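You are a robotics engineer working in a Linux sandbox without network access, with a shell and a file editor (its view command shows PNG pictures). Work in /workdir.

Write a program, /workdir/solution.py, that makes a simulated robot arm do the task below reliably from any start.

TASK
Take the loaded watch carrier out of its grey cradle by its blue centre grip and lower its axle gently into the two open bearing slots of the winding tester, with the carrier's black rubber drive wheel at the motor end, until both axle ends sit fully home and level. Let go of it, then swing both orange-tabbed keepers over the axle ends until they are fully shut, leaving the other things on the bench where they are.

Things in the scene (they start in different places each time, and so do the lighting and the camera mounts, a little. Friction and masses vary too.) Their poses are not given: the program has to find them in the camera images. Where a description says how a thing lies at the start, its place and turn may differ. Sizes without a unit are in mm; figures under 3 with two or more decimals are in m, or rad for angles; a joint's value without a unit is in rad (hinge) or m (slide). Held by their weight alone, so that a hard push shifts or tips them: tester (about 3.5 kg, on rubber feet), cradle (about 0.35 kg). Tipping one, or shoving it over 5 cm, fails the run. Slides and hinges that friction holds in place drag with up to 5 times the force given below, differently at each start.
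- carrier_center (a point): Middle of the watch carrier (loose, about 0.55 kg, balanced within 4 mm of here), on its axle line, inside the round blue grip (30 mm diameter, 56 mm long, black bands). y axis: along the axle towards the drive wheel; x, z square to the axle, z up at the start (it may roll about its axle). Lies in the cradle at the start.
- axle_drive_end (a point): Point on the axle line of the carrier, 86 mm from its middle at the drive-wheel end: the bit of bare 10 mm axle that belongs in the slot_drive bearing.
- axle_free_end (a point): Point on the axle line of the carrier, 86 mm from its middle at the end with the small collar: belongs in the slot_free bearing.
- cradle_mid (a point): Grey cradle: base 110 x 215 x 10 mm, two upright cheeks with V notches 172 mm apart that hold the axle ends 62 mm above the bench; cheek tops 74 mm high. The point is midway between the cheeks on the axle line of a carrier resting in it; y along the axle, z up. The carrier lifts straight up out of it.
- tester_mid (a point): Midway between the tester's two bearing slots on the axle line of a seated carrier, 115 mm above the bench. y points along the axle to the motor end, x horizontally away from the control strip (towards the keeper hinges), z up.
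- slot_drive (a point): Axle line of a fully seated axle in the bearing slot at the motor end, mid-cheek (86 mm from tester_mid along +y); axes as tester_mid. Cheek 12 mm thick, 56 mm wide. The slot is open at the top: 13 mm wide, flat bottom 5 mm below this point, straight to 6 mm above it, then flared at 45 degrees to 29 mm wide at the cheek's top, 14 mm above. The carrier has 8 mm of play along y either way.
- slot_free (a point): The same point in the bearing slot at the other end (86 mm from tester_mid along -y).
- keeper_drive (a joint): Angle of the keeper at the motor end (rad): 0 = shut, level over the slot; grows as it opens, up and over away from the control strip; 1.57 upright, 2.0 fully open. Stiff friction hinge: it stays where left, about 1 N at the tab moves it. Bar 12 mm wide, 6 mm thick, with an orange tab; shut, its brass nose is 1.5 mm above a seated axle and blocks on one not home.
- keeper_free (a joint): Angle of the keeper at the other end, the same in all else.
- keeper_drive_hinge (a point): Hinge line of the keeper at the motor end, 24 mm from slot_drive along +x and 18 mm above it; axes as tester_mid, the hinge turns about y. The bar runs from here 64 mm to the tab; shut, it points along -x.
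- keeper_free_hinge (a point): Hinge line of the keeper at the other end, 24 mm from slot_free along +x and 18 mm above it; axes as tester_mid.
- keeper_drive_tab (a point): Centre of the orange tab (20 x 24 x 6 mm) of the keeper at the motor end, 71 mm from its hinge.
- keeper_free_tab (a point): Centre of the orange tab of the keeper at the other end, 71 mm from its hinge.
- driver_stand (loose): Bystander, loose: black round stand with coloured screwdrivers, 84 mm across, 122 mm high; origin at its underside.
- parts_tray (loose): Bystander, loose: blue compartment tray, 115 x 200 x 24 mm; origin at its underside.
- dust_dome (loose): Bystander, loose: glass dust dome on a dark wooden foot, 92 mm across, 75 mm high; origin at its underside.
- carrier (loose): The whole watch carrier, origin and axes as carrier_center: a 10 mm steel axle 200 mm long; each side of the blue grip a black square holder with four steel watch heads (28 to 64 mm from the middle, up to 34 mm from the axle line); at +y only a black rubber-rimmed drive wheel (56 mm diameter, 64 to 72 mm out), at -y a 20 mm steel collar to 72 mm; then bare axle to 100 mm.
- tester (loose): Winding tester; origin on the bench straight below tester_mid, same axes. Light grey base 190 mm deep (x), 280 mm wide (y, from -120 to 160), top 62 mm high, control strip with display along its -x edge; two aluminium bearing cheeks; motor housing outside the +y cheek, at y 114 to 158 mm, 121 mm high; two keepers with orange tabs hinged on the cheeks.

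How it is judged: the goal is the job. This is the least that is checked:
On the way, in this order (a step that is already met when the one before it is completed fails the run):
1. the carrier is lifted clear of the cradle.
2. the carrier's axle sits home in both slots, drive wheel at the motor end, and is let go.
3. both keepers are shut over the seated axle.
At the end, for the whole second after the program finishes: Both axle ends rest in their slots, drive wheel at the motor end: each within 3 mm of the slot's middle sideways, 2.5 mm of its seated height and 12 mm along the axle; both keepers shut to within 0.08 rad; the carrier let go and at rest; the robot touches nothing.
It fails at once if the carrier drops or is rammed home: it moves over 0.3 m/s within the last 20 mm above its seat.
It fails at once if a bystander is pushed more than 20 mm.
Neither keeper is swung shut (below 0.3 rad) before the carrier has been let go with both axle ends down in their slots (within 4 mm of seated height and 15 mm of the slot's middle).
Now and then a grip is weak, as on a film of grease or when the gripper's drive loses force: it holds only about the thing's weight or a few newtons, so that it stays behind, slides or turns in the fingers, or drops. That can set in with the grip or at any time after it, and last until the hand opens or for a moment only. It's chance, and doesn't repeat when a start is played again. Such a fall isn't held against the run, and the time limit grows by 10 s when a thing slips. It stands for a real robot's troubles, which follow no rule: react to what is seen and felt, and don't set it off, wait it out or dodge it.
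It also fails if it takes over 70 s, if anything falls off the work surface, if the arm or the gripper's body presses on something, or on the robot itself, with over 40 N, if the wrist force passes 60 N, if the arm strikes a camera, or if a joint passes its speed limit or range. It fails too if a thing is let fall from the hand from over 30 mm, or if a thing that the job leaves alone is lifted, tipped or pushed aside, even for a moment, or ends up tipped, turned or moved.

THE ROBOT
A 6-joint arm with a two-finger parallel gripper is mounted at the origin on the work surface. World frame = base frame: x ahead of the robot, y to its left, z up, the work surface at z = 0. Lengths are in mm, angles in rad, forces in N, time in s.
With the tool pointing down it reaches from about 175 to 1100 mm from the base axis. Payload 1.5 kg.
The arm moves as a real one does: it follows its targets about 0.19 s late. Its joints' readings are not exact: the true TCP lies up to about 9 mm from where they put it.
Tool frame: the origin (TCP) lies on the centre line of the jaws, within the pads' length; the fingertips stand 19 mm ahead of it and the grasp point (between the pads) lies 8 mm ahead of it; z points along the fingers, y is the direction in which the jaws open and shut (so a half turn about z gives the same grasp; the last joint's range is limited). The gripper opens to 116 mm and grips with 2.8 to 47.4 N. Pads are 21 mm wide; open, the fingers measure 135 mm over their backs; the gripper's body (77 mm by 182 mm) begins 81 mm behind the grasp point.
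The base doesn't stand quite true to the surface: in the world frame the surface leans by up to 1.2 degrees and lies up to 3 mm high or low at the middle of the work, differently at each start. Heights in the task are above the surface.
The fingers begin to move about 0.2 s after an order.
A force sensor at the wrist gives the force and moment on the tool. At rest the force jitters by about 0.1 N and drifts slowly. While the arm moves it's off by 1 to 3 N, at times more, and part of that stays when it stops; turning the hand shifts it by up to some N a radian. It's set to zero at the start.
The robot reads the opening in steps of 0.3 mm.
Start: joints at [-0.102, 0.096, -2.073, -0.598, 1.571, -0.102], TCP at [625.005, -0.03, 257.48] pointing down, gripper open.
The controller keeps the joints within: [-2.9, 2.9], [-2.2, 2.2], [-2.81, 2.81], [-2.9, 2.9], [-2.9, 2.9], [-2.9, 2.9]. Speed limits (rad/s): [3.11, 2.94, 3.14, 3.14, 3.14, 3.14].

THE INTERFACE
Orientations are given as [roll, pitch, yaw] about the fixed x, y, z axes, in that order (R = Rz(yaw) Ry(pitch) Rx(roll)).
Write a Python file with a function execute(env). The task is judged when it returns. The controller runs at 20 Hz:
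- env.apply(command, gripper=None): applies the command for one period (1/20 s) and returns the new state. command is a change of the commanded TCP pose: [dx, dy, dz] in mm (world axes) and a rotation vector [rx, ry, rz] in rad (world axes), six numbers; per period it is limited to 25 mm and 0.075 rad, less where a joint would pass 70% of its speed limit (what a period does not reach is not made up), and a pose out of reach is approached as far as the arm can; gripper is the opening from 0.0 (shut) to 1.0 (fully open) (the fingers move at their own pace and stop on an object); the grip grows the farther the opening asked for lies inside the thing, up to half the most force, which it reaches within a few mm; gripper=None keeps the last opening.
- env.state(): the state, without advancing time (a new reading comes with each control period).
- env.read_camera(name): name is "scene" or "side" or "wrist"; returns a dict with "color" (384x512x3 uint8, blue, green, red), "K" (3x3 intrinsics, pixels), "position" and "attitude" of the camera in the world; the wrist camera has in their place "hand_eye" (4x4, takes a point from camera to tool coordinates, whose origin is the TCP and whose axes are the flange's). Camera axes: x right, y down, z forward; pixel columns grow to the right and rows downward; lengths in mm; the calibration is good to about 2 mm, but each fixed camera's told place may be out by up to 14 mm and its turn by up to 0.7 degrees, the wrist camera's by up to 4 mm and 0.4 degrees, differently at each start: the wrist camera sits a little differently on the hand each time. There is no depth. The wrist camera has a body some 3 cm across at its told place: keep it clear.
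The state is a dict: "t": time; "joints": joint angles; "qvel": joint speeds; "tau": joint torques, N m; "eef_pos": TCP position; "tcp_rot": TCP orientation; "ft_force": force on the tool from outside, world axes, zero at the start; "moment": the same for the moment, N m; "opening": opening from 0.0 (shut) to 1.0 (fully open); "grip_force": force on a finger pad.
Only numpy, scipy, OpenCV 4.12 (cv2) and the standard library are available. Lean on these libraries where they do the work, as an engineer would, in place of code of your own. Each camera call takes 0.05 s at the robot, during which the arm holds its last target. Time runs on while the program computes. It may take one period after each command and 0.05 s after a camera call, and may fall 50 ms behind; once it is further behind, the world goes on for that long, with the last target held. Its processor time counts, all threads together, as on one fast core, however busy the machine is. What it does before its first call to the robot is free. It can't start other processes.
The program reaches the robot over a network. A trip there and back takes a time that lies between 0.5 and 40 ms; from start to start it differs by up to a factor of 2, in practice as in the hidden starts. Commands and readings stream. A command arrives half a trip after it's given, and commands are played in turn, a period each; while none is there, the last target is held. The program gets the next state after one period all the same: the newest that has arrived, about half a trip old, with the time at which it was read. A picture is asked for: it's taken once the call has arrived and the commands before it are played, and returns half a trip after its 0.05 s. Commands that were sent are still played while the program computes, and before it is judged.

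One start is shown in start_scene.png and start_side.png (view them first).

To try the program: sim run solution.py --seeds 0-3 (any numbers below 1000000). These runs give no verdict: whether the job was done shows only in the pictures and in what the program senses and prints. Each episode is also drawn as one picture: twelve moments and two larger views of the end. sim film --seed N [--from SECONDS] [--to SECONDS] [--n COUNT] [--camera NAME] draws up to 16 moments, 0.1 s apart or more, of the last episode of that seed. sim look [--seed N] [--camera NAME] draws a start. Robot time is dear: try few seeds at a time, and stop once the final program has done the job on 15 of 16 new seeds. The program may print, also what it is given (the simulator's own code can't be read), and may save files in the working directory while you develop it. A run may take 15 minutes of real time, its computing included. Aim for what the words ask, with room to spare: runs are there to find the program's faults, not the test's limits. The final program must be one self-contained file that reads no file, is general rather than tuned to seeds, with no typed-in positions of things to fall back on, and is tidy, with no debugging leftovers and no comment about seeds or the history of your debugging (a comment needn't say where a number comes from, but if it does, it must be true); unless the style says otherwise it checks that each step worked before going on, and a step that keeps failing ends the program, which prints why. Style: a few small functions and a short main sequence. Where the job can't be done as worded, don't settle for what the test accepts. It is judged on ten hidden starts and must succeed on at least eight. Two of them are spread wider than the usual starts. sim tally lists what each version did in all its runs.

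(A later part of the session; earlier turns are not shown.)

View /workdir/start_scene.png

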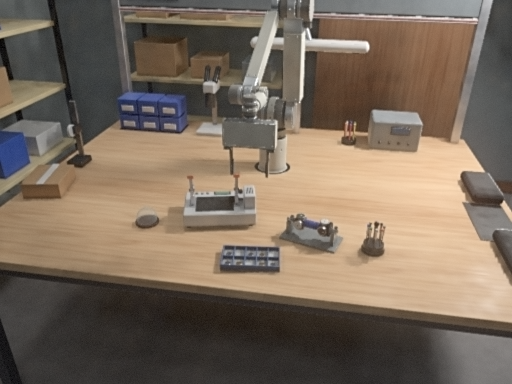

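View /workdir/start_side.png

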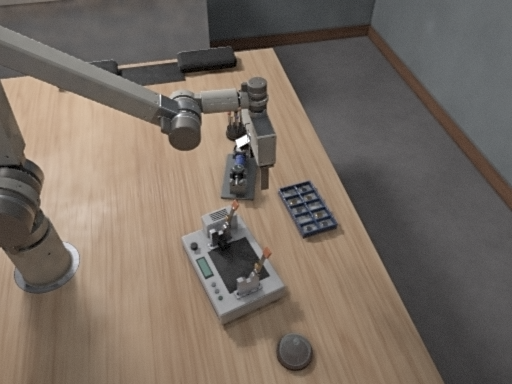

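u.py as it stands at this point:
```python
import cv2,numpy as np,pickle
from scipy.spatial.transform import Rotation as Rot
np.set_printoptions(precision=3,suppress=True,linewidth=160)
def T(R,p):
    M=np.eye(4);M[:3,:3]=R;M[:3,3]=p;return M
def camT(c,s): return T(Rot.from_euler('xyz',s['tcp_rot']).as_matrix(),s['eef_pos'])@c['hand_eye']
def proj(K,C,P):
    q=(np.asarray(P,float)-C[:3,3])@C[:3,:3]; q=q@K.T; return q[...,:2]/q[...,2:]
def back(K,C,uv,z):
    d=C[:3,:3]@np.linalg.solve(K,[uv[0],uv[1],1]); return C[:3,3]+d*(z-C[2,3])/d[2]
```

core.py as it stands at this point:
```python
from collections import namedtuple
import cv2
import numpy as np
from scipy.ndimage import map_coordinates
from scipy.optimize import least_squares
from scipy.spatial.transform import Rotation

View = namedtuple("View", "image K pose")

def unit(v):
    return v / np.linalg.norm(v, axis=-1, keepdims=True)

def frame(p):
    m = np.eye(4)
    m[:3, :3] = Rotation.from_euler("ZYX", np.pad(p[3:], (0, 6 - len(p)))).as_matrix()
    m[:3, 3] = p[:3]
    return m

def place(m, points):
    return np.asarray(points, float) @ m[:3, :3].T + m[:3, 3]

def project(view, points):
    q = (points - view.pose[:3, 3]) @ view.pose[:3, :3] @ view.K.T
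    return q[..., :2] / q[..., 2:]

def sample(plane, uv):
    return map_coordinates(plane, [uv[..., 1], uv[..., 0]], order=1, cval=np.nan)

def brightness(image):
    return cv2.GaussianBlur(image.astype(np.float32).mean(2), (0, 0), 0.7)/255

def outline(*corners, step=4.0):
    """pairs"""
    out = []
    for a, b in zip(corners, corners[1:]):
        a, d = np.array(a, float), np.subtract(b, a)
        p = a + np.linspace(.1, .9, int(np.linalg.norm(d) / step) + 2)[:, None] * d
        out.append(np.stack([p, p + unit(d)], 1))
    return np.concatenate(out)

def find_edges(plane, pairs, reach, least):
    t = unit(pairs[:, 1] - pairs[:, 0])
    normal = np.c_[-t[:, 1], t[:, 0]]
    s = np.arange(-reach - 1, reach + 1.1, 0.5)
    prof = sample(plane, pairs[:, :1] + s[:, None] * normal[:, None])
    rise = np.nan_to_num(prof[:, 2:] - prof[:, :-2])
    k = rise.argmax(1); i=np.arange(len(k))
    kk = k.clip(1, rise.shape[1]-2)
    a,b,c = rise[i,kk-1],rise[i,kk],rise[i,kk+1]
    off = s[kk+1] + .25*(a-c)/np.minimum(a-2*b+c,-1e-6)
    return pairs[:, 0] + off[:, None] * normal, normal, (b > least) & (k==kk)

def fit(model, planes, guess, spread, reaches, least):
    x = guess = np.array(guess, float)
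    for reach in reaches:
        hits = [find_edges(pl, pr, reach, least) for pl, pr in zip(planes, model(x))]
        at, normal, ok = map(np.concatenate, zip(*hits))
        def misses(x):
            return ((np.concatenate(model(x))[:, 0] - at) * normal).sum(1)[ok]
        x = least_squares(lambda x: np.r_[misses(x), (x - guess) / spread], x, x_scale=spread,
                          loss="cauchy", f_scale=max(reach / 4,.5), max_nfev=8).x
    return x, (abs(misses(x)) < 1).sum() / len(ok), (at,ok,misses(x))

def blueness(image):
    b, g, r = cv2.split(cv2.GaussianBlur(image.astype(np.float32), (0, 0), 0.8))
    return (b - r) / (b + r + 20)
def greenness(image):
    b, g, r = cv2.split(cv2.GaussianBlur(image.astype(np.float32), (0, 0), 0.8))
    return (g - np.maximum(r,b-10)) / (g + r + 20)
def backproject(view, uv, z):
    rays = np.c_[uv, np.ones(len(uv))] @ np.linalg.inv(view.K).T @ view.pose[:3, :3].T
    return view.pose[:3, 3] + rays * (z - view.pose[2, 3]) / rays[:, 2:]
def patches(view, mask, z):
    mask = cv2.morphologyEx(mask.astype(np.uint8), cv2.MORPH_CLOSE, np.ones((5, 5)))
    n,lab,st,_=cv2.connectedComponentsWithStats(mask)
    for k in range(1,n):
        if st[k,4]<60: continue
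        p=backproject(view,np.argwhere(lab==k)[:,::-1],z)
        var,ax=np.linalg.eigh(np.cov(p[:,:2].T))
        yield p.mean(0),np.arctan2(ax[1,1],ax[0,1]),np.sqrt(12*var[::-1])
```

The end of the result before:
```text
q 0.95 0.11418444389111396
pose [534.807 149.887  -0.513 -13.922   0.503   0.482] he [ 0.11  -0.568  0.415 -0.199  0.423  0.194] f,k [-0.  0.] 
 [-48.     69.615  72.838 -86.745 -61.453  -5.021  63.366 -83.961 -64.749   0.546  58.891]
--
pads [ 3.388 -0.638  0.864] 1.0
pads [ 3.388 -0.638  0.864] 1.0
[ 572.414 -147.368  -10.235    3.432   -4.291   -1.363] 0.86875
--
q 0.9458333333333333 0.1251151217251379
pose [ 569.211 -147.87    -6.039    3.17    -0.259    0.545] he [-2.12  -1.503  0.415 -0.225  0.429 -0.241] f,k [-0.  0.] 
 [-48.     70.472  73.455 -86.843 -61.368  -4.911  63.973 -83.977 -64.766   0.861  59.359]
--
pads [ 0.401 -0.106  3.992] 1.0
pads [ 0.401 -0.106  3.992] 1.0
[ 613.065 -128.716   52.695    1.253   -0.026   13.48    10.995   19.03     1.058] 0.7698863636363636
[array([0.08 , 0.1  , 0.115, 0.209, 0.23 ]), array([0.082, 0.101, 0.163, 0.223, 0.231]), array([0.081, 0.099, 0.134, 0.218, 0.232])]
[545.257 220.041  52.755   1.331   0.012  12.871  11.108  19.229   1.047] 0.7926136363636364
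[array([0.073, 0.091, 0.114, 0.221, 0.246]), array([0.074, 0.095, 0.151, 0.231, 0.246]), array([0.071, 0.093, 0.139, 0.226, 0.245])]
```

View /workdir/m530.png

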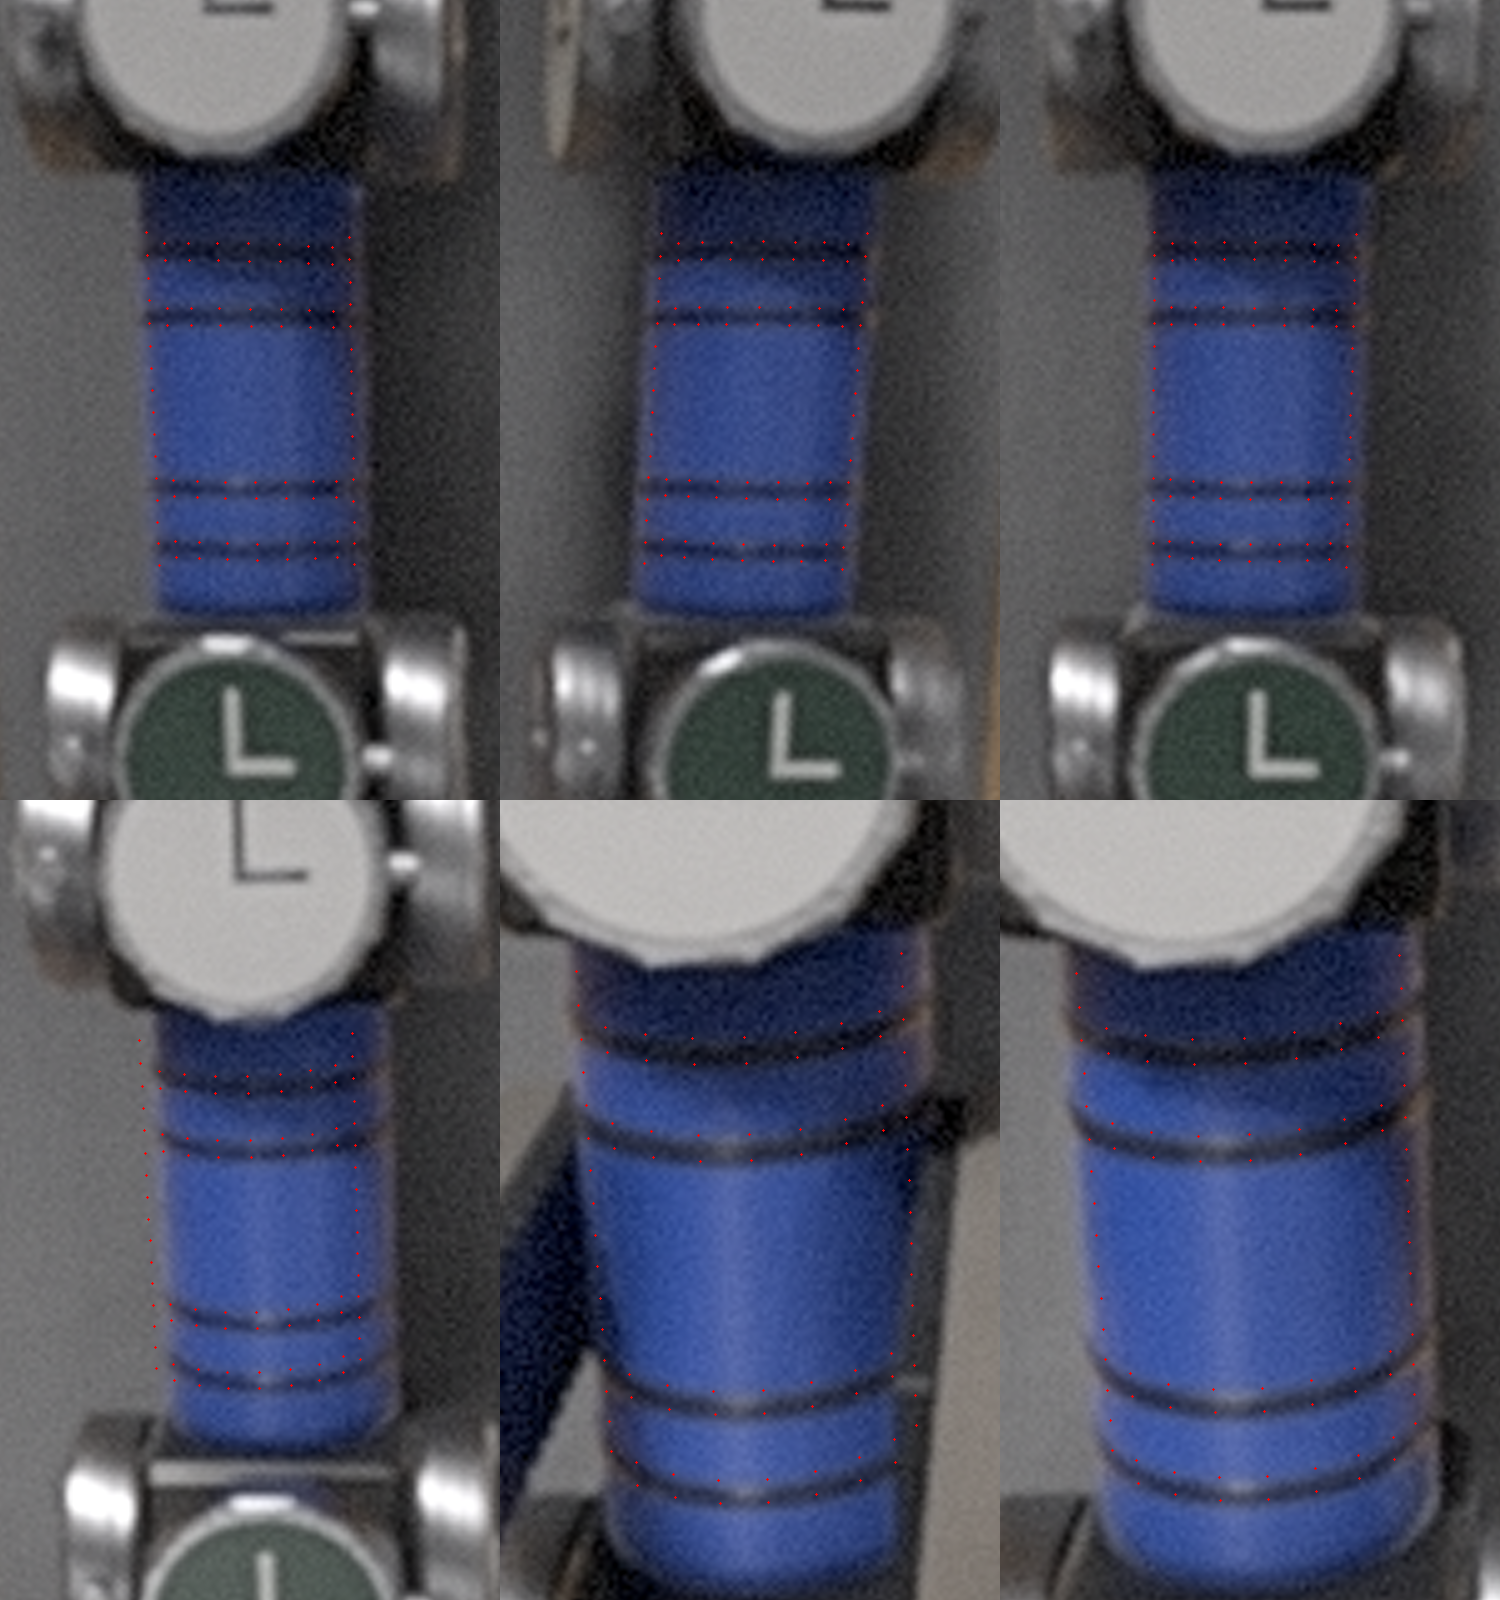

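```bash
cd /workdir; cat > c5.py <<'E'
from u import *; from core import *
import time
def carrier_edges(view,m,r=13.3,bands=(-19,-11,11,19),hw=1.):
    eye=place(np.linalg.inv(m),view.pose[:3,3]); face=np.arctan2(eye[1],eye[2])
    at=lambda x,a,r:np.stack(np.broadcast_arrays(x,r*np.sin(face+a),r*np.cos(face+a)),-1).reshape(-1,2,3)
    g=np.arccos(r/np.hypot(*eye[1:])); x=np.linspace(-22,22,20)[:,None]; a=np.linspace(-1,1,13)[:,None]
    sides=[at(x+[0,s],s*g,r) for s in(1,-1)]
    rings=[at(b+s*hw,a+np.array([0,.01*s]),15) for b in bands for s in(1,-1)]
    return [project(view,place(m,np.concatenate(q))) for q in(sides,rings)]
for f in ('530','567'):
  D,_=pickle.load(open(f'd/cal_{f}.pkl','rb'))
  for n,c,s in D[11:]:
    v=View(c['color'],c['K'],camT(c,s))
    z0=55+40*(n=='lifted')
    B=min(patches(v,blueness(v.image)>.25,z0),key=lambda p:abs(p[2]-[56,28]).sum())
    PL=[blueness(v.image),cv2.GaussianBlur(v.image[...,0].astype('f4'),(0,0),.6)/255]
    t=time.time()
    x,q,(at,ok,m)=fit(lambda x:carrier_edges(v,frame(x[:5]),x[5]),PL,np.r_[B[0],B[1]%np.pi,0,13.3],[10,10,30,.1,.3,2],(6,3,2,2),.01)
    print(n,x*[1,1,1,57.3,57.3,1],round(q,2),round(time.time()-t,3),np.array(s['eef_pos']))
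for k in (0,1):
  for n,c,s in pickle.load(open(f'd/probe_{k}.pkl','rb')):
    if n!='wrist':continue
    v=View(c['color'],c['K'],camT(c,s))
    for B in patches(v,blueness(v.image)>.25,58):
      if abs(B[2]-[56,28]).sum()>15: continue
      PL=[blueness(v.image),cv2.GaussianBlur(v.image[...,0].astype('f4'),(0,0),.6)/255]
      x,q,(at,ok,m)=fit(lambda x:carrier_edges(v,frame(x[:5]),x[5]),PL,np.r_[B[0],B[1]%np.pi,0,13.3],[10,10,30,.1,.3,2],(6,3,2,2),.01)
      print(k,x*[1,1,1,57.3,57.3,1],round(q,2),np.array(s['eef_pos']))
E
python3 c5.py
```

```text
carrier [ 613.157 -128.779   52.63    71.902   -0.866   13.538] 0.94 0.095 [ 615.899 -203.383  192.529]
carrier [ 612.974 -128.601   52.674   72.283   -2.018   13.401] 0.99 0.087 [ 510.886 -170.973  190.359]
carrier [ 608.743 -126.291   51.451   71.766   -0.72    13.337] 0.62 0.083 [499.404 -72.158 190.913]
carrier [ 609.255 -126.538   52.705   72.102   -1.569   13.517] 0.97 0.093 [ 603.355 -103.586  191.095]
carrier [ 613.162 -128.738   54.064   71.882   -1.341   13.5  ] 0.95 0.119 [ 563.801 -187.463  190.824]
pre [ 611.541 -134.733   56.505   71.636   -3.392   13.535] 0.62 0.12 [ 614.64  -128.093   65.813]
held [ 610.478 -136.12    54.447   70.685   -1.079   12.767] 0.51 0.133 [ 613.472 -127.724   64.357]
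lifted [ 609.637 -137.159   91.97    70.692    0.632   13.102] 0.51 0.148 [ 613.287 -127.689  103.819]
after [ 616.76  -128.223   58.459   71.3     -4.263   13.259] 0.93 0.098 [ 612.752 -127.492  159.271]
carrier [544.118 220.866  55.795  76.255  -1.285  11.994] 0.93 0.103 [560.907 158.188 192.405]
carrier [546.005 220.018  55.218  76.481  -0.172  11.712] 0.9 0.111 [454.256 180.186 191.056]
carrier [545.79  220.555  56.188  77.062  -2.267  13.533] 0.49 0.108 [432.05  277.333 190.331]
carrier [545.037 221.034  56.889  76.201  -2.106  12.259] 0.91 0.113 [539.592 255.093 191.024]
carrier [544.941 220.401  55.935  76.311   0.03   12.523] 0.92 0.1 [507.618 168.74  190.795]
pre [545.304 215.645  61.181  75.217  -3.305  12.609] 0.58 0.14 [546.333 221.094  65.785]
held [542.425 212.461  55.464  75.003   1.529  13.324] 0.44 0.113 [545.891 220.96   64.88 ]
lifted [541.89  212.878  95.612  74.77    1.105  13.005] 0.45 0.133 [545.094 220.765 103.947]
after [547.264 222.546  60.523  75.519  -2.873  12.289] 0.92 0.107 [544.459 220.556 160.077]
0 [420.294 260.04   58.098  81.41   -6.19   13.563] 0.51 [520.47   -0.05  450.285]
0 [419.983 246.379  59.522  85.908  -0.672  13.919] 0.98 [520.523 169.747 300.99 ]
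0 [420.59  240.116  61.032  86.461   0.676  13.759] 1.0 [560.459 169.742 300.801]
1 [ 585.327 -147.069   66.481   98.145   -4.793   13.019] 0.92 [624.565   0.007 256.698]
1 [ 583.431 -156.193   62.865   99.32     0.011   12.939] 0.7 [520.476  -0.043 450.315]
1 [ 583.039 -148.681   57.323   98.985   -2.759   13.149] 0.92 [ 520.444 -169.832  300.763]
1 [ 586.034 -151.088   62.392   99.512   -3.807   12.856] 0.97 [ 560.438 -170.007  300.77 ]
```

```bash
cd /workdir; cat > solution.py <<'E'
"""Move the watch carrier from its cradle into the winding tester and shut both keepers.

Everything is found with the wrist camera, by fitting edge models to its pictures; the
contacts are made by feel. Units are mm, rad, N and s.

A pose is [x, y, z, yaw, pitch(, roll)] with its z axis up. The hand's pose is that of the
TCP, with x along the axle that it holds; the carrier's has x towards the drive wheel; the
tester's is tester_mid.
"""
from collections import namedtuple

import cv2
import numpy as np
from scipy.ndimage import map_coordinates, uniform_filter1d
from scipy.optimize import least_squares
from scipy.spatial.transform import Rotation

PERIOD = 0.05
ATTEMPTS = 4

# The hand
OPEN, STRADDLE, SHUT = 116, 48, 0       # gaps between the pads
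TIP_AHEAD, TIP_HALF = 19, 9.5           # shut fingertips: ahead of the TCP, half thickness
WRIST_RANGE = 2.7
FIRM = 8                                # more than the carrier's weight or a keeper's drag

# The things
CRADLE_AXLE, TESTER_TOP, TESTER_AXLE = 62, 62, 115
SLOT_Y, HINGE_X, HINGE_Z, TAB_RADIUS = 86, 24, 18, 71
MAT = (-47.8, 70.2, -73.2, 73.2)        # x and y ranges in the tester's frame
BEZEL = (-86.8, -61.4, -5.0, 63.7)
DISPLAY = (-84.0, -64.8, 0.7, 59.1)
BANDS = (-19, -11, 11, 19)              # along the blue grip

# Heights of the TCP, and places from which the camera takes in the bench
CARRY_Z, CLEAR_Z, LOOK_Z = 180, 275, 250
LOOKOUTS = ((520, 0, 560), (520, 230, 520), (520, -230, 520), (680, 0, 480), (370, 0, 520))

View = namedtuple("View", "image K pose")


class Failure(Exception):
    """The job cannot go on."""


class Slip(Exception):
    """The carrier is not in the fingers as it should be."""


# ---------------------------------------------------------------- geometry

def wrap(angle, period=2 * np.pi):
    return (angle + period / 2) % period - period / 2


def frame(pose):
    matrix = np.eye(4)
    angles = np.r_[pose[3:], 0, 0, 0][:3]
    matrix[:3, :3], matrix[:3, 3] = Rotation.from_euler("ZYX", angles).as_matrix(), pose[:3]
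    return matrix


def to_world(pose, points):
    matrix = frame(pose)
    return np.asarray(points, float) @ matrix[:3, :3].T + matrix[:3, 3]


def to_local(pose, points):
    return (points - pose[:3]) @ frame(pose)[:3, :3]


def at_height(pose, z):
    return np.r_[pose[:2], z, pose[3:]]


def project(view, points):
    rays = (points - view.pose[:3, 3]) @ view.pose[:3, :3] @ view.K.T
    return rays[..., :2] / rays[..., 2:]


def backproject(view, pixels, z):
    rays = np.c_[pixels, np.ones(len(pixels))] @ np.linalg.inv(view.K).T @ view.pose[:3, :3].T
    return view.pose[:3, 3] + rays * (z - view.pose[2, 3]) / rays[:, 2:]


def wrist_turn(pose):
    """About how far the last joint is from the middle of its range."""
    return wrap(pose[3] - np.arctan2(pose[1], pose[0]) + 0.12)


def reachable(pose):
    """The same pose, its yaw counted so that the wrist gets there within its range."""
    return np.r_[pose[:3], np.arctan2(pose[1], pose[0]) - 0.12 + wrist_turn(pose), pose[4]]


def half_turned(pose):
    return np.r_[pose[:3], pose[3] + np.pi, -pose[4]]


def seat_of(tester):
    """Pose of a carrier that is home."""
    return np.r_[tester[:3], tester[3] + np.pi / 2, -tester[5]]


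# ---------------------------------------------------------------- the robot

class Arm:
    def __init__(self, env):
        self.env, self.state = env, env.state()
        self.target = np.r_[self.state["eef_pos"], self.state["tcp_rot"][2], 0]
        self.camera_shift = np.zeros(3)
        self.carrying = False

    def pose(self):
        _, pitch, yaw = self.state["tcp_rot"]
        return np.r_[self.state["eef_pos"], self.target[3] + wrap(yaw - self.target[3]), pitch]

    def gap(self):
        return self.state["opening"] * OPEN

    def step(self, target, gap=None):
        turn = Rotation.from_matrix(frame(target)[:3, :3] @ frame(self.target)[:3, :3].T)
        self.state = self.env.apply(np.r_[target[:3] - self.target[:3], turn.as_rotvec()],
                                    None if gap is None else gap / OPEN)
        self.target = target
        if self.carrying and self.gap() < 22:
            self.carrying = False
            raise Slip("the carrier has left the fingers")

    def wait(self, seconds, gap=None):
        """Hold still; returns the force on the tool at the end."""
        forces = []
        for _ in range(round(seconds / PERIOD)):
            self.step(self.target, gap)
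            forces.append(self.state["ft_force"])
        return np.mean(forces[-3:], 0)

    def move(self, *waypoints, speed=350, gap=None):
        """Pass through the waypoints, easing in and out and rounding the corners."""
        path = np.array([self.target, *waypoints])
        legs = np.diff(path, axis=0)
        length = np.maximum(np.linalg.norm(legs[:, :3], axis=1), 270 * abs(legs[:, 3:]).max(1))
        times = np.r_[0, np.cumsum(length / speed + 1e-6)]
        ticks = np.arange(-3, times[-1] / PERIOD + 4) * PERIOD
        targets = np.column_stack([np.interp(ticks, times, column) for column in path.T])
        for target in uniform_filter1d(targets, 7, axis=0, mode="nearest")[1:]:
            self.step(target, gap)

    def look(self):
        self.wait(0.35)
        shot, state = self.env.read_camera("wrist"), self.env.state()
        if np.linalg.norm(self.pose()[:3] - self.target[:3]) > 10:      # beyond the arm's reach
            self.target = self.pose()
        tool = frame(np.r_[state["eef_pos"], state["tcp_rot"][::-1]])
        return View(shot["color"], shot["K"], tool @ frame(self.camera_shift) @ shot["hand_eye"])

    def press_down(self, expected_z):
        """Go down until firmly stopped, yielding sideways; False if nothing stopped the hand."""
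        rest, firm = self.wait(0.35), 0
        for _ in range(round(10 / PERIOD)):
            force, left = self.state["ft_force"] - rest, self.target[2] - expected_z
            firm = firm + 1 if force[2] > FIRM else 0
            if firm > 6 or left < -9:
                break
            if firm:
                rise = 0.15 if force[2] > 2 * FIRM else 0
            else:
                rise = -0.9 if left > 10 else -0.35
            give = 0.025 * (force[:2] - force[:2].clip(-1.5, 1.5))
            self.step(self.target + np.r_[give.clip(-0.3, 0.3), rise, 0, 0])
        return firm > 6


# ---------------------------------------------------------------- picture tools

def channels(view):
    """Blue, green and red, slightly smoothed, from 0 to 1."""
    return cv2.split(cv2.GaussianBlur(view.image.astype(np.float32) / 255, (0, 0), 0.7))


def grey(view):
    return sum(channels(view)) / 3


def excess(a, b):
    """How much one colour channel exceeds another, whatever the brightness."""
    return (a - b) / (a + b + 0.08)


def sample(plane, pixels):
    return map_coordinates(plane, [pixels[..., 1], pixels[..., 0]], order=1, cval=np.nan)


def blobs(mask):
    """The pixels of each patch of the mask."""
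    mask = cv2.morphologyEx(mask.astype(np.uint8), cv2.MORPH_CLOSE, np.ones((5, 5)))
    count, labels, stats, _ = cv2.connectedComponentsWithStats(mask)
    return [np.argwhere(labels == k)[:, ::-1] for k in range(1, count) if stats[k, 4] > 60]


def oblongs(view, mask, z, length, width):
    """Poses (yaw up to a half turn) of the patches of about this size at height z, best first."""
    found = []
    for pixels in blobs(mask):
        points = backproject(view, pixels, z)
        variance, axes = np.linalg.eigh(np.cov(points[:, :2].T))
        misfit = abs(np.log(np.sqrt(12 * variance + 1) / (width, length))).max()
        if misfit < 0.45:
            found.append((misfit, np.r_[points.mean(0), np.arctan2(axes[1, 1], axes[0, 1]), 0]))
    return [pose for _, pose in sorted(found, key=lambda entry: entry[0])]


def outline(corners, spacing):
    """Edge elements along a polyline: each is a point and a second one just ahead of it."""
    elements = []
    for a, b in zip(np.array(corners, float), corners[1:]):
        length = np.linalg.norm(b - a)
        share = np.linspace(0.1, 0.9, int(length / spacing) + 2)[:, None] + [0, 1 / length]
        elements.append(a + share[..., None] * (b - a))
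    return np.concatenate(elements)


def find_edges(plane, elements, reach):
    """Steepest rise of the plane across each element, from its left to its right side."""
    along = elements[:, 1] - elements[:, 0]
    across = along[:, ::-1] * [-1, 1] / np.linalg.norm(along, axis=1, keepdims=True)
    steps = np.arange(-reach - 1, reach + 1.1, 0.5)
    profile = sample(plane, elements[:, :1] + steps[:, None] * across[:, None])
    rise = np.nan_to_num(profile[:, 2:] - profile[:, :-2])
    peak = rise[:, 1:-1].argmax(1) + 1
    before, top, after = (rise[np.arange(len(peak)), peak + k] for k in (-1, 0, 1))
    offset = steps[peak + 1] + 0.25 * (before - after) / np.minimum(before - 2 * top + after, -1e-6)
    valid = (top > 0.012) & (top >= before) & (top >= after)
    return elements[:, 0] + offset[:, None] * across, across, valid


def fit_edges(model, planes, guess, spread, reaches):
    """Fit model(x), a set of edge elements per plane; returns x and the share that matches."""
    x = guess = np.array(guess, float)
    for reach in reaches:
        hits = [find_edges(plane, elements, reach) for plane, elements in zip(planes, model(x))]
        spots, across, valid = map(np.concatenate, zip(*hits))

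        def misses(x):
            return ((np.concatenate(model(x))[:, 0] - spots) * across).sum(1)[valid]

        x = least_squares(lambda x: np.r_[misses(x), (x - guess) / spread], x, x_scale=spread,
                          loss="soft_l1", f_scale=reach / 6, max_nfev=4).x
    return x, np.sum(abs(misses(x)) < 1) / len(valid)


# ---------------------------------------------------------------- finding things

def camera_shift(arm, views):
    """How far the camera sits from its told place, from the outline of the open pads."""
    plane = np.max([grey(view) for view in views], 0)       # brightens what is behind the pads
    plane = np.minimum(plane, np.median(plane))
    pads = to_world(arm.pose(), np.concatenate([
        outline([(-10, 58, 8), (-10, 58, -16), (10, 58, -16)], 1.5),
        outline([(10, -58, -16), (-10, -58, -16), (-10, -58, 14)], 1.5)]))
    to_tool = frame(arm.pose())[:3, :3] * [1, -1, -1]
    shift, match = fit_edges(lambda x: [project(views[-1], pads - to_tool @ x)], [plane],
                             np.zeros(3), np.full(3, 4.0), (16, 8, 3, 2))
    return shift if match > 0.8 and abs(shift).max() < 9 else None


def fit_tester(view, guess, reaches=(8, 4, 2, 2)):
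    """The tester's pose from the edges of its dark mat and of its display, or None."""
    z = TESTER_TOP - TESTER_AXLE
    loops = [[(a, c, z), (b, c, z), (b, d, z), (a, d, z), (a, c, z)]
             for a, b, c, d in (MAT, BEZEL, DISPLAY)]
    edges = np.concatenate([outline(loop, 4) for loop in (loops[0], loops[1], loops[2][::-1])])
    pose, match = fit_edges(lambda x: [project(view, to_world(x, edges))], [grey(view)],
                            np.r_[guess[:4], 0, 0], np.r_[10, 10, 10, 0.1, 0.005, 0.005], reaches)
    return pose if match > 0.55 else None


def spot_tester(view):
    blue, green, red = channels(view)
    mask = excess(green, np.maximum(red, blue - 0.04)) > 0.07
    for display in oblongs(view, mask, TESTER_TOP, 59, 20):
        for yaw in (display[3] - np.pi / 2, display[3] + np.pi / 2):
            origin = to_world(np.r_[display[:3], yaw], [-np.mean(DISPLAY[:2]), -np.mean(DISPLAY[2:]),
                                                        TESTER_AXLE - TESTER_TOP])
            tester = fit_tester(view, np.r_[origin, yaw])
            if tester is not None:
                return tester
    return None


def measure_tester(views, guess):
    fits = [pose for pose in (fit_tester(view, guess) for view in views) if pose is not None]
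    if not fits:
        raise Failure("the tester cannot be made out")
    return np.mean(fits, 0)


def spot_carrier(view, z=CRADLE_AXLE):
    blue, _, red = channels(view)
    return next(iter(oblongs(view, excess(blue, red) > 0.26, z, 58, 26)), None)


def grip_planes(view):
    blue, _, red = channels(view)
    return [excess(blue, red), blue]


def grip_edges(view, carrier, blue_radius):
    """Edge elements for grip_planes: the two sides of the grip, and its black bands."""
    eye = to_local(carrier, view.pose[:3, 3])
    facing, grazing = np.arctan2(eye[1], eye[2]), np.arccos(blue_radius / np.hypot(*eye[1:]))
    side = np.array([1, -1])[:, None, None]

    def on_cylinder(x, angle, radius):
        y, z = radius * np.sin(facing + angle), radius * np.cos(facing + angle)
        points = np.stack(np.broadcast_arrays(x, y, z), -1).reshape(-1, 2, 3)
        return project(view, to_world(carrier, points))

    return [on_cylinder(np.linspace(-22, 22, 20)[:, None] + side * [0, 1], side * grazing, blue_radius),
            on_cylinder(np.reshape(BANDS, (-1, 1, 1, 1)) + side,
                        np.linspace(-0.9, 0.9, 11)[:, None] + side * [0, 0.01], 15)]


def fit_carrier(views):
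    """The carrier's pose (yaw up to a half turn) from two views of its grip, or None."""
    spots = [spot_carrier(view, 80) for view in views]
    if any(spot is None for spot in spots):
        return None
    eyes = [view.pose[:3, 3] for view in views]
    rays = [spot[:3] - eye for spot, eye in zip(spots, eyes)]
    depths = np.linalg.lstsq(np.c_[rays[0], -rays[1]], eyes[1] - eyes[0], rcond=None)[0]
    guess = np.r_[eyes[0] + depths[0] * rays[0], spots[0][3:]]

    def model(x):       # x: the pose, the radius that looks blue, and the arm's play between the views
        return [edges for view, play in zip(views, (x[6], -x[6]))
                for edges in grip_edges(view, np.r_[to_world(x[:5], [0, play, 0]), x[3:5]], x[5])]

    planes = [plane for view in views for plane in grip_planes(view)]
    for along, pitch in ((0, 0), (5, 0), (-5, 0), (0, 0.35), (0, -0.35)):
        start = np.r_[to_world(guess, [along, 0, 0]), guess[3], pitch, 13, 0]
        x, match = fit_edges(model, planes, start, np.r_[9, 9, 20, 0.1, 0.3, 2, 0.5], (4, 3, 2))
        if match > 0.7:
            return x[:5]
    return None


def face_the_wheel(views, carrier, heading):
    """Turn the pose towards the end that shows the black wheel; heading settles doubtful cases."""
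    angle = np.linspace(-0.9, 0.9, 15)
    rim = np.c_[np.full(15, 68), 27 * np.sin(angle), 27 * np.cos(angle)]
    ahead, behind = (np.nanmedian([sample(grey(view), project(view, to_world(end, rim))) for view in views])
                     for end in (carrier, half_turned(carrier)))
    evidence = np.log(behind / ahead) + (0 if heading is None else 0.5 * np.cos(carrier[3] - heading))
    return carrier if evidence > 0 else half_turned(carrier)


def carrier_in_hand(arm):
    """Where the carrier lies in the fingers, as [x, 0, z, 0, pitch] in the hand's frame."""
    view, hand = arm.look(), arm.pose()

    def model(x):
        return grip_edges(view, np.r_[to_world(hand, [x[0], 0, x[1]]), hand[3], hand[4] + x[2]], x[3])

    planes = grip_planes(view)
    for z, pitch in ((0, 0), (-9, 0), (7, 0), (-16, 0), (0, 0.25), (0, -0.25)):
        x, match = fit_edges(model, planes, [0, z, pitch, 13], np.r_[5, 10, 0.2, 2], (8, 4, 2))
        if match > 0.62:
            return np.r_[x[0], 0, x[1], 0, x[2]]
    raise Slip("the carrier has turned in the fingers")


def keeper_angle(views, tester, y):
    """Angle of the keeper at y, from its orange tab; nan if that cannot be seen."""
    angles = np.arange(-0.3, 2.2, 0.01)
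    arc = to_world(tester, np.c_[HINGE_X - TAB_RADIUS * np.cos(angles), np.full(len(angles), y),
                                 HINGE_Z + TAB_RADIUS * np.sin(angles)])
    seen = []
    for view in views:
        _, green, red = channels(view)
        for pixels in blobs(excess(red, green) > 0.17):
            miss = np.linalg.norm(project(view, arc) - pixels.mean(0), axis=1)
            if miss.min() < 10:
                seen.append((len(pixels), angles[miss.argmin()]))
    return max(seen)[1] if seen else np.nan


def lookouts(arm):
    for spot in LOOKOUTS:
        arm.move(np.r_[spot, 0, 0], gap=OPEN)
        yield arm.look()


def look_closely(arm, thing):
    """Two views from above an axle, one from each side of it."""
    above = min((reachable(np.r_[thing[:2], LOOK_Z, thing[3] + turn, 0]) for turn in (0, np.pi)),
                key=lambda pose: abs(pose[3] - arm.target[3] - 0.5) + 9 * (abs(wrist_turn(pose)) > 2.5))
    stops = [np.r_[to_world(above, [-22, y, 0]), above[3:]] for y in (-40, 60)]
    views = []
    for stop in sorted(stops, key=lambda pose: np.linalg.norm(pose - arm.target)):
        arm.move(stop, gap=OPEN)
        views.append(arm.look())
    return views


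def survey(arm):
    """Calibrate the camera; returns rough poses of the tester and of the carrier."""
    views, shift, tester, carrier = [arm.look()], None, None, None
    for view in lookouts(arm):
        views.append(view)
        shift = camera_shift(arm, views) if shift is None else shift
        tester = spot_tester(view) if tester is None else tester
        carrier = spot_carrier(view) if carrier is None else carrier
        if not (shift is None or tester is None or carrier is None):
            arm.camera_shift = shift
            return tester, carrier
    raise Failure("the pads, the tester and the carrier were not all seen")


def find_carrier(arm, expected, heading):
    """The carrier's pose and the views that show it; searches if it is not where expected."""
    def guesses():
        if expected is not None:
            yield expected
        arm.move(at_height(arm.target, 380), gap=OPEN)
        yield spot_carrier(arm.look())
        yield from map(spot_carrier, lookouts(arm))

    for guess in guesses():
        if guess is not None:
            views = look_closely(arm, guess)
            carrier = fit_carrier(views)
            if carrier is not None:
                return face_the_wheel(views, carrier, heading), views
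    raise Failure("the carrier cannot be found")


# ---------------------------------------------------------------- the job

def is_home(carrier, tester):
    x, y, z = to_local(tester, carrier[:3])
    yaw, pitch = wrap(carrier[3:] - seat_of(tester)[3:])
    return abs(x) < 4 and abs(y) < 12 and abs(z) < 6 and abs(yaw) < 0.05 and abs(pitch) < 0.08


def plan_hand(arm, carrier, tester):
    """Hand poses at the carrier and at its seat, both within the wrist's range."""
    if abs(carrier[4]) < 0.08:
        carrier = np.r_[carrier[:4], 0]
    seat = seat_of(tester)
    plans = [(reachable(carrier), reachable(seat)),
             (reachable(half_turned(carrier)), reachable(half_turned(seat)))]
    plans = [plan for plan in plans if max(abs(wrist_turn(pose)) for pose in plan) < WRIST_RANGE]
    if not plans:
        raise Failure("the wrist cannot turn far enough")
    return min(plans, key=lambda plan: abs(plan[0][3] - arm.target[3]))


def pick_up(arm, grasp):
    """Grip the carrier and lift it a little, checking that it comes along."""
    above = np.r_[to_world(grasp, [0, 0, 60]), grasp[3:]]
    arm.move(at_height(above, LOOK_Z), above, speed=250, gap=STRADDLE)
    arm.move(grasp, speed=100)
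    empty = arm.wait(0.3)
    for gap in np.arange(STRADDLE, 20, -3):
        arm.step(arm.target, gap)
    arm.wait(0.4, SHUT)
    if not 26 < arm.gap() < 34:
        raise Slip("the fingers did not close on the grip")
    arm.carrying = True
    arm.move(grasp + [0, 0, 25, 0, 0], speed=60)
    held = carrier_in_hand(arm)
    weight = empty[2] - arm.wait(0.15)[2]
    print("lift", held, weight, arm.state["grip_force"])
    if weight < 3.5 or held[2] < -8 or abs(held[4]) > 0.15:
        raise Slip("the carrier did not come up with the hand")


def route(start, end, tester):
    """Waypoints that keep low and come in across the control strip, clear of the open keepers."""
    x, y, _ = to_local(tester, start[:3])
    z = CLEAR_Z if x > 15 and abs(y) < 215 else CARRY_Z
    aside, front = (to_world(tester, [min(x, -130), at, 0]) for at in (y, 0))
    if abs(x) < 15 and abs(y) < 15 and abs(start[3] - end[3]) < 0.2:
        return [at_height(start, CARRY_Z), at_height(end, CARRY_Z)]
    return [at_height(start, z), np.r_[aside[:2], z, start[3], 0],
            np.r_[front[:2], CARRY_Z, end[3:]], at_height(end, CARRY_Z)]


def lower_home(arm, seat):
    """Lower the axle into the slots, allowing for where the carrier lies in the fingers."""
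    held = carrier_in_hand(arm)
    home = np.r_[to_world(seat, -held[:3]), seat[3:]]
    arm.move(at_height(home, CARRY_Z), at_height(home, home[2] + 24), speed=70)
    firm = arm.press_down(home[2])
    after = carrier_in_hand(arm)
    height = to_world(arm.pose(), after[:3])[2] - seat[2]
    print("seat", held, after, firm, arm.pose() - home, height)
    if height > 6:
        raise Slip("the axle does not go home")


def let_go(arm):
    arm.carrying = False
    arm.wait(0.5, STRADDLE)
    arm.move(np.r_[to_world(arm.target, [0, 0, 50]), arm.target[3:]],
             np.r_[arm.target[:2], LOOK_Z, arm.target[3], 0], speed=200)


def transfer(arm, carrier, tester):
    """One try at moving the carrier; returns where it should now lie, if known, and its heading."""
    grasp, seat = plan_hand(arm, carrier, tester)
    try:
        pick_up(arm, grasp)
        rise, *onward = route(grasp, seat, tester)
        arm.move(rise, speed=160)
        arm.move(*onward, speed=220)
        lower_home(arm, seat)
        left_at = seat
    except Slip as slip:
        print(f"{arm.state['t']:.1f} s: {slip}")
        left_at = None
    heading = carrier[3] + arm.target[3] - grasp[3]
    let_go(arm)
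    return left_at, heading


def shut_keeper(arm, tester, y):
    """Sweep the tab over with the edge of the shut fingers, then press it down."""
    def hand(x, z):     # the fingers' leading edge at (x, z) from the hinge
        tcp = to_world(tester, [HINGE_X + x + TIP_HALF, y, HINGE_Z + z + TIP_AHEAD])
        return np.r_[tcp, arm.target[3], 0]

    arc = [hand(3 * np.sin(a) - 68 * np.cos(a), 3 * np.cos(a) + 68 * np.sin(a))
           for a in np.linspace(np.pi / 2, 0.14, 12)]
    arm.move(hand(52, 100), gap=SHUT)
    arm.move(hand(50, 62), speed=150)
    arm.move(*arc, speed=90)
    shut = hand(-68, 3)
    firm = arm.press_down(shut[2])
    print("keeper", firm, arm.pose() - shut)
    arm.move(at_height(arm.target, LOOK_Z + 5), speed=250)


def shut_keepers(arm, tester):
    still_open = [SLOT_Y, -SLOT_Y]
    for _ in range(2):
        for y in still_open:
            shut_keeper(arm, tester, y)
        views = look_closely(arm, seat_of(tester))
        tester = measure_tester(views, tester)
        print("angles", [keeper_angle(views, tester, y) for y in (SLOT_Y, -SLOT_Y)])
        still_open = [y for y in (SLOT_Y, -SLOT_Y) if not keeper_angle(views, tester, y) < 0.1]
        if not still_open:
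            return
    raise Failure("a keeper does not shut")


def load_carrier(arm, tester, expected):
    """Move the carrier until it is seen to be home; returns the tester's pose."""
    heading = None
    for attempt in range(ATTEMPTS + 1):
        carrier, views = find_carrier(arm, expected, heading)
        print(arm.state["t"], "carrier", carrier, to_local(tester, carrier[:3]), carrier[3:] - seat_of(tester)[3:])
        if np.linalg.norm(carrier[:2] - tester[:2]) < 40:
            tester = measure_tester(views, tester)
            print("tester", tester, to_local(tester, carrier[:3]))
        if is_home(carrier, tester):
            return tester
        if attempt < ATTEMPTS:
            expected, heading = transfer(arm, carrier, tester)
    raise Failure("the carrier could not be seated")


def execute(env):
    arm = Arm(env)
    try:
        tester, carrier = survey(arm)
        views = look_closely(arm, seat_of(tester))
        tester = measure_tester(views, tester)
        print(arm.state["t"], "shift", arm.camera_shift, "tester", tester, [keeper_angle(views, tester, y) for y in (SLOT_Y, -SLOT_Y)])
        tester = load_carrier(arm, tester, carrier)
        shut_keepers(arm, tester)
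        print("Done: the carrier is home and both keepers are shut.")
    except Failure as reason:
        print(f"Stopped: {reason}.")
E
cat > rec.py <<'E'

import pickle as _p, os as _o
np.set_printoptions(precision=3,suppress=True,linewidth=170)
_execute=execute
class _Rec:
    def __init__(s,env): s.env=env; s.log=[]; s.shots=[]
    def state(s): return s.env.state()
    def apply(s,c,gripper=None):
        st=s.env.apply(c,gripper); s.log.append((np.array(c),gripper,st)); return st
    def read_camera(s,n):
        c=s.env.read_camera(n); s.shots.append((c,s.env.state())); return c
def execute(env):
    r=_Rec(env)
    try: _execute(r)
    finally:
        name='d/r_%d.pkl'%(r.shots[0][0]['color'].astype(int).sum()%100000); print(name)
        _p.dump((r.shots,r.log),open(name,'wb'))
E
cat > t1.py <<'E'
from u import *; import solution as S, time
class A:
    def __init__(s,st): s.st=st
    def pose(s): return np.r_[s.st['eef_pos'],s.st['tcp_rot'][2],s.st['tcp_rot'][1]]
    def look(s): return s.v
for f in ('530','567'):
  D,_=pickle.load(open(f'd/cal_{f}.pkl','rb'))
  V=[S.View(c['color'],c['K'],camT(c,s)) for n,c,s in D]
  sh=S.camera_shift(A(D[1][2]),V[:2]);print('shift',sh)
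  t0=time.time();t=S.spot_tester(V[1]);print(t,S.spot_carrier(V[1]),time.time()-t0)
  V=[S.View(c['color'],c['K'],camT(dict(hand_eye=S.frame(sh)@c['hand_eye']),s)) for n,c,s in D]
  for v in V[1:11]:
    x=S.fit_tester(v,t);print(x*[1,1,1,57.3,57.3,57.3],[S.keeper_angle([v],x,y) for y in(86,-86)])
  t0=time.time();c=S.fit_carrier(V[11:13]);print(c,time.time()-t0,S.face_the_wheel([V[14],V[19]],c,None))
  for i in(16,17,18):
    a=A(D[i][2]);a.v=V[i]
    try: t0=time.time();print(S.carrier_in_hand(a),a.pose(),time.time()-t0)
    except S.Slip as e: print(e)
E
python3 t1.py
```

```text
shift [ 2.76  -0.547 -2.346]
[531.12  147.907 115.115  -0.247   0.003   0.   ] [ 606.13  -130.722   62.       1.262    0.   ] 0.05227947235107422
[533.882 148.462 117.414 -14.144   0.191   0.031] [np.float64(1.900000000000002), np.float64(1.8200000000000018)]
[533.499 149.8   116.603 -14.174   0.094   0.669] [np.float64(1.900000000000002), np.float64(1.8000000000000018)]
[534.021 148.523 117.359 -14.096   0.129   0.647] [nan, np.float64(1.810000000000002)]
[534.912 148.519 114.541 -14.381  -0.003   0.001] [np.float64(1.8900000000000021), np.float64(1.810000000000002)]
[536.676 148.009 116.882 -14.303   1.494   0.037] [np.float64(1.8600000000000019), np.float64(1.770000000000002)]
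[533.869 147.553 116.658 -14.089   0.233   0.173] [np.float64(1.880000000000002), np.float64(1.7900000000000016)]
[534.37  148.477 116.49  -14.033   0.232   0.25 ] [nan, np.float64(1.810000000000002)]
[534.728 147.915 115.412 -14.132   1.253   0.051] [np.float64(1.8600000000000019), np.float64(1.770000000000002)]
[535.489 148.054 116.207 -14.075   0.682   0.039] [np.float64(1.8700000000000017), np.float64(1.7800000000000018)]
[535.727 148.186 116.431 -14.099   0.121   0.101] [np.float64(1.880000000000002), np.float64(1.7900000000000016)]
[ 613.321 -125.923   55.269    1.259   -0.022] 0.09334301948547363 [ 613.321 -125.923   55.269    1.259   -0.022]
the carrier has turned in the fingers
[ 3.041  0.    -5.893  0.    -0.054] [ 613.472 -127.724   64.357    1.238   -0.   ] 0.06569528579711914
[ 2.795  0.    -6.364  0.    -0.045] [ 613.287 -127.689  103.819    1.238    0.   ] 0.058440208435058594
shift [-0.272 -0.144  1.051]
[ 565.963 -147.58   109.921    0.052    0.       0.001] [544.419 229.053  62.      1.358   0.   ] 0.04696321487426758
[ 565.688 -147.441  108.84     3.007    0.       0.058] [np.float64(1.850000000000002), np.float64(1.8900000000000021)]
[ 569.354 -147.523  110.433    2.937   -0.083    0.264] [np.float64(1.8200000000000018), np.float64(1.8700000000000017)]
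[ 568.863 -147.717  110.539    2.96    -0.068    0.328] [np.float64(1.8300000000000016), np.float64(1.8900000000000021)]
[ 568.365 -148.139  110.331    2.987    0.019    0.156] [np.float64(1.8400000000000019), np.float64(1.8900000000000021)]
Traceback (most recent call last):
  File "/workdir/t1.py", line 13, in <module>
    x=S.fit_tester(v,t);print(x*[1,1,1,57.3,57.3,57.3],[S.keeper_angle([v],x,y) for y in(86,-86)])
                              ~^~~~~~~~~~~~~~~~~~~~~~~
TypeError: can't multiply sequence by non-int of type 'NoneType'
```

```bash
cd /workdir; sed -i 's/loss="soft_l1", f_scale=reach \/ 6, max_nfev=4/loss="cauchy", f_scale=reach \/ 4, max_nfev=8/; s/reaches=(8, 4, 2, 2)/reaches=(12, 6, 3, 2)/' solution.py
sed -i 's/^for f in/_f=S.fit_edges\ndef fe(*a):\n    r=_f(*a);print("(%.2f)"%r[1],end=" ");return r\nS.fit_edges=fe\nfor f in/; s/print(x\*/x is None or print(x*/' t1.py; python3 t1.py | sed 's/np.float64//g; s/00000000000[0-9]*//g'
```

```text
(1.00) shift [ 2.761 -0.546 -2.353]
(0.91) [531.065 147.874 115.333  -0.247   0.002   0.001] [ 606.13  -130.722   62.       1.262    0.   ] 0.06194734573364258
(0.91) [533.827 148.426 117.646 -14.139   0.094   0.044] [(1.9), (1.82)]
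(0.94) [533.277 149.274 116.441 -14.154   0.008   1.284] [(1.9), (1.81)]
(0.94) [533.829 148.18  117.327 -14.116   0.031   1.027] [nan, (1.81)]
(0.97) [535.475 147.662 116.378 -14.088   1.133   0.506] [(1.86), (1.77)]
(0.94) [536.661 148.189 116.835 -14.127   1.379   0.094] [(1.86), (1.77)]
(0.96) [534.456 147.475 116.554 -14.114   0.764   0.092] [(1.86), (1.77)]
(0.94) [534.221 148.39  116.555 -14.014   0.1     0.408] [nan, (1.82)]
(0.97) [535.607 147.728 114.869 -14.129   2.149   0.026] [(1.83), (1.74)]
(0.97) [535.822 147.993 116.04  -14.088   0.997  -0.001] [(1.86), (1.77)]
(0.97) [535.713 148.169 116.45  -14.101   0.108   0.126] [(1.88), (1.79)]
(0.96) [ 613.33  -125.932   55.21     1.258   -0.022] 0.14371824264526367 [ 613.33  -125.932   55.21     1.258   -0.022]
(0.59) (0.83) [ 8.85   0.     2.881  0.    -0.167] [ 614.64  -128.093   65.813    1.238   -0.   ] 0.11700320243835449
(0.48) (0.77) [ 2.342  0.    -7.097  0.    -0.041] [ 613.472 -127.724   64.357    1.238   -0.   ] 0.127197265625
(0.47) (0.80) [ 2.586  0.    -6.7    0.    -0.04 ] [ 613.287 -127.689  103.819    1.238    0.   ] 0.13450098037719727
(1.00) shift [-0.268 -0.142  1.052]
(0.94) [ 565.969 -147.563  110.003    0.053    0.       0.001] [544.419 229.053  62.      1.358   0.   ] 0.05237984657287598
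(0.94) [ 565.7   -147.423  108.929    3.02     0.004    0.059] [(1.85), (1.89)]
(0.91) [ 569.295 -147.365  110.434    2.897   -0.108    0.098] [(1.82), (1.87)]
(0.92) [ 568.893 -147.99   110.389    2.933   -0.042    0.56 ] [(1.83), (1.89)]
(0.97) [ 568.465 -148.698  110.35     2.94     0.02     0.63 ] [(1.84), (1.89)]
(0.92) [ 569.455 -148.342  111.72     2.997    0.087    0.196] [(1.84), (1.91)]
(0.96) [ 567.239 -147.947  109.191    2.937    0.009    0.142] [(1.83), (1.88)]
(0.96) [ 568.557 -148.678  110.977    3.002   -0.036    0.945] [nan, (1.89)]
(0.97) [ 567.045 -147.284  110.447    2.965    0.01     0.025] [(1.84), (1.89)]
(0.97) [ 567.86  -148.804  109.781    2.932    0.032    0.048] [(1.83), (1.89)]
(0.96) [ 568.406 -149.264  110.419    2.909   -0.017    0.045] [(1.82), (1.88)]
(0.92) [544.765 220.294  54.746   1.336  -0.016] 0.15974664688110352 [544.765 220.294  54.746   1.336  -0.016]
(0.75) [ 0.938  0.    -7.432  0.    -0.035] [546.333 221.094  65.785   1.325  -0.001] 0.0642540454864502
(0.25) (0.67) [ 0.632  0.    -7.956  0.    -0.027] [545.891 220.96   64.88    1.325  -0.   ] 0.13214969635009766
(0.30) (0.65) [ 1.298  0.    -6.93   0.    -0.044] [545.094 220.765 103.947   1.325   0.001] 0.13449788093566895
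```

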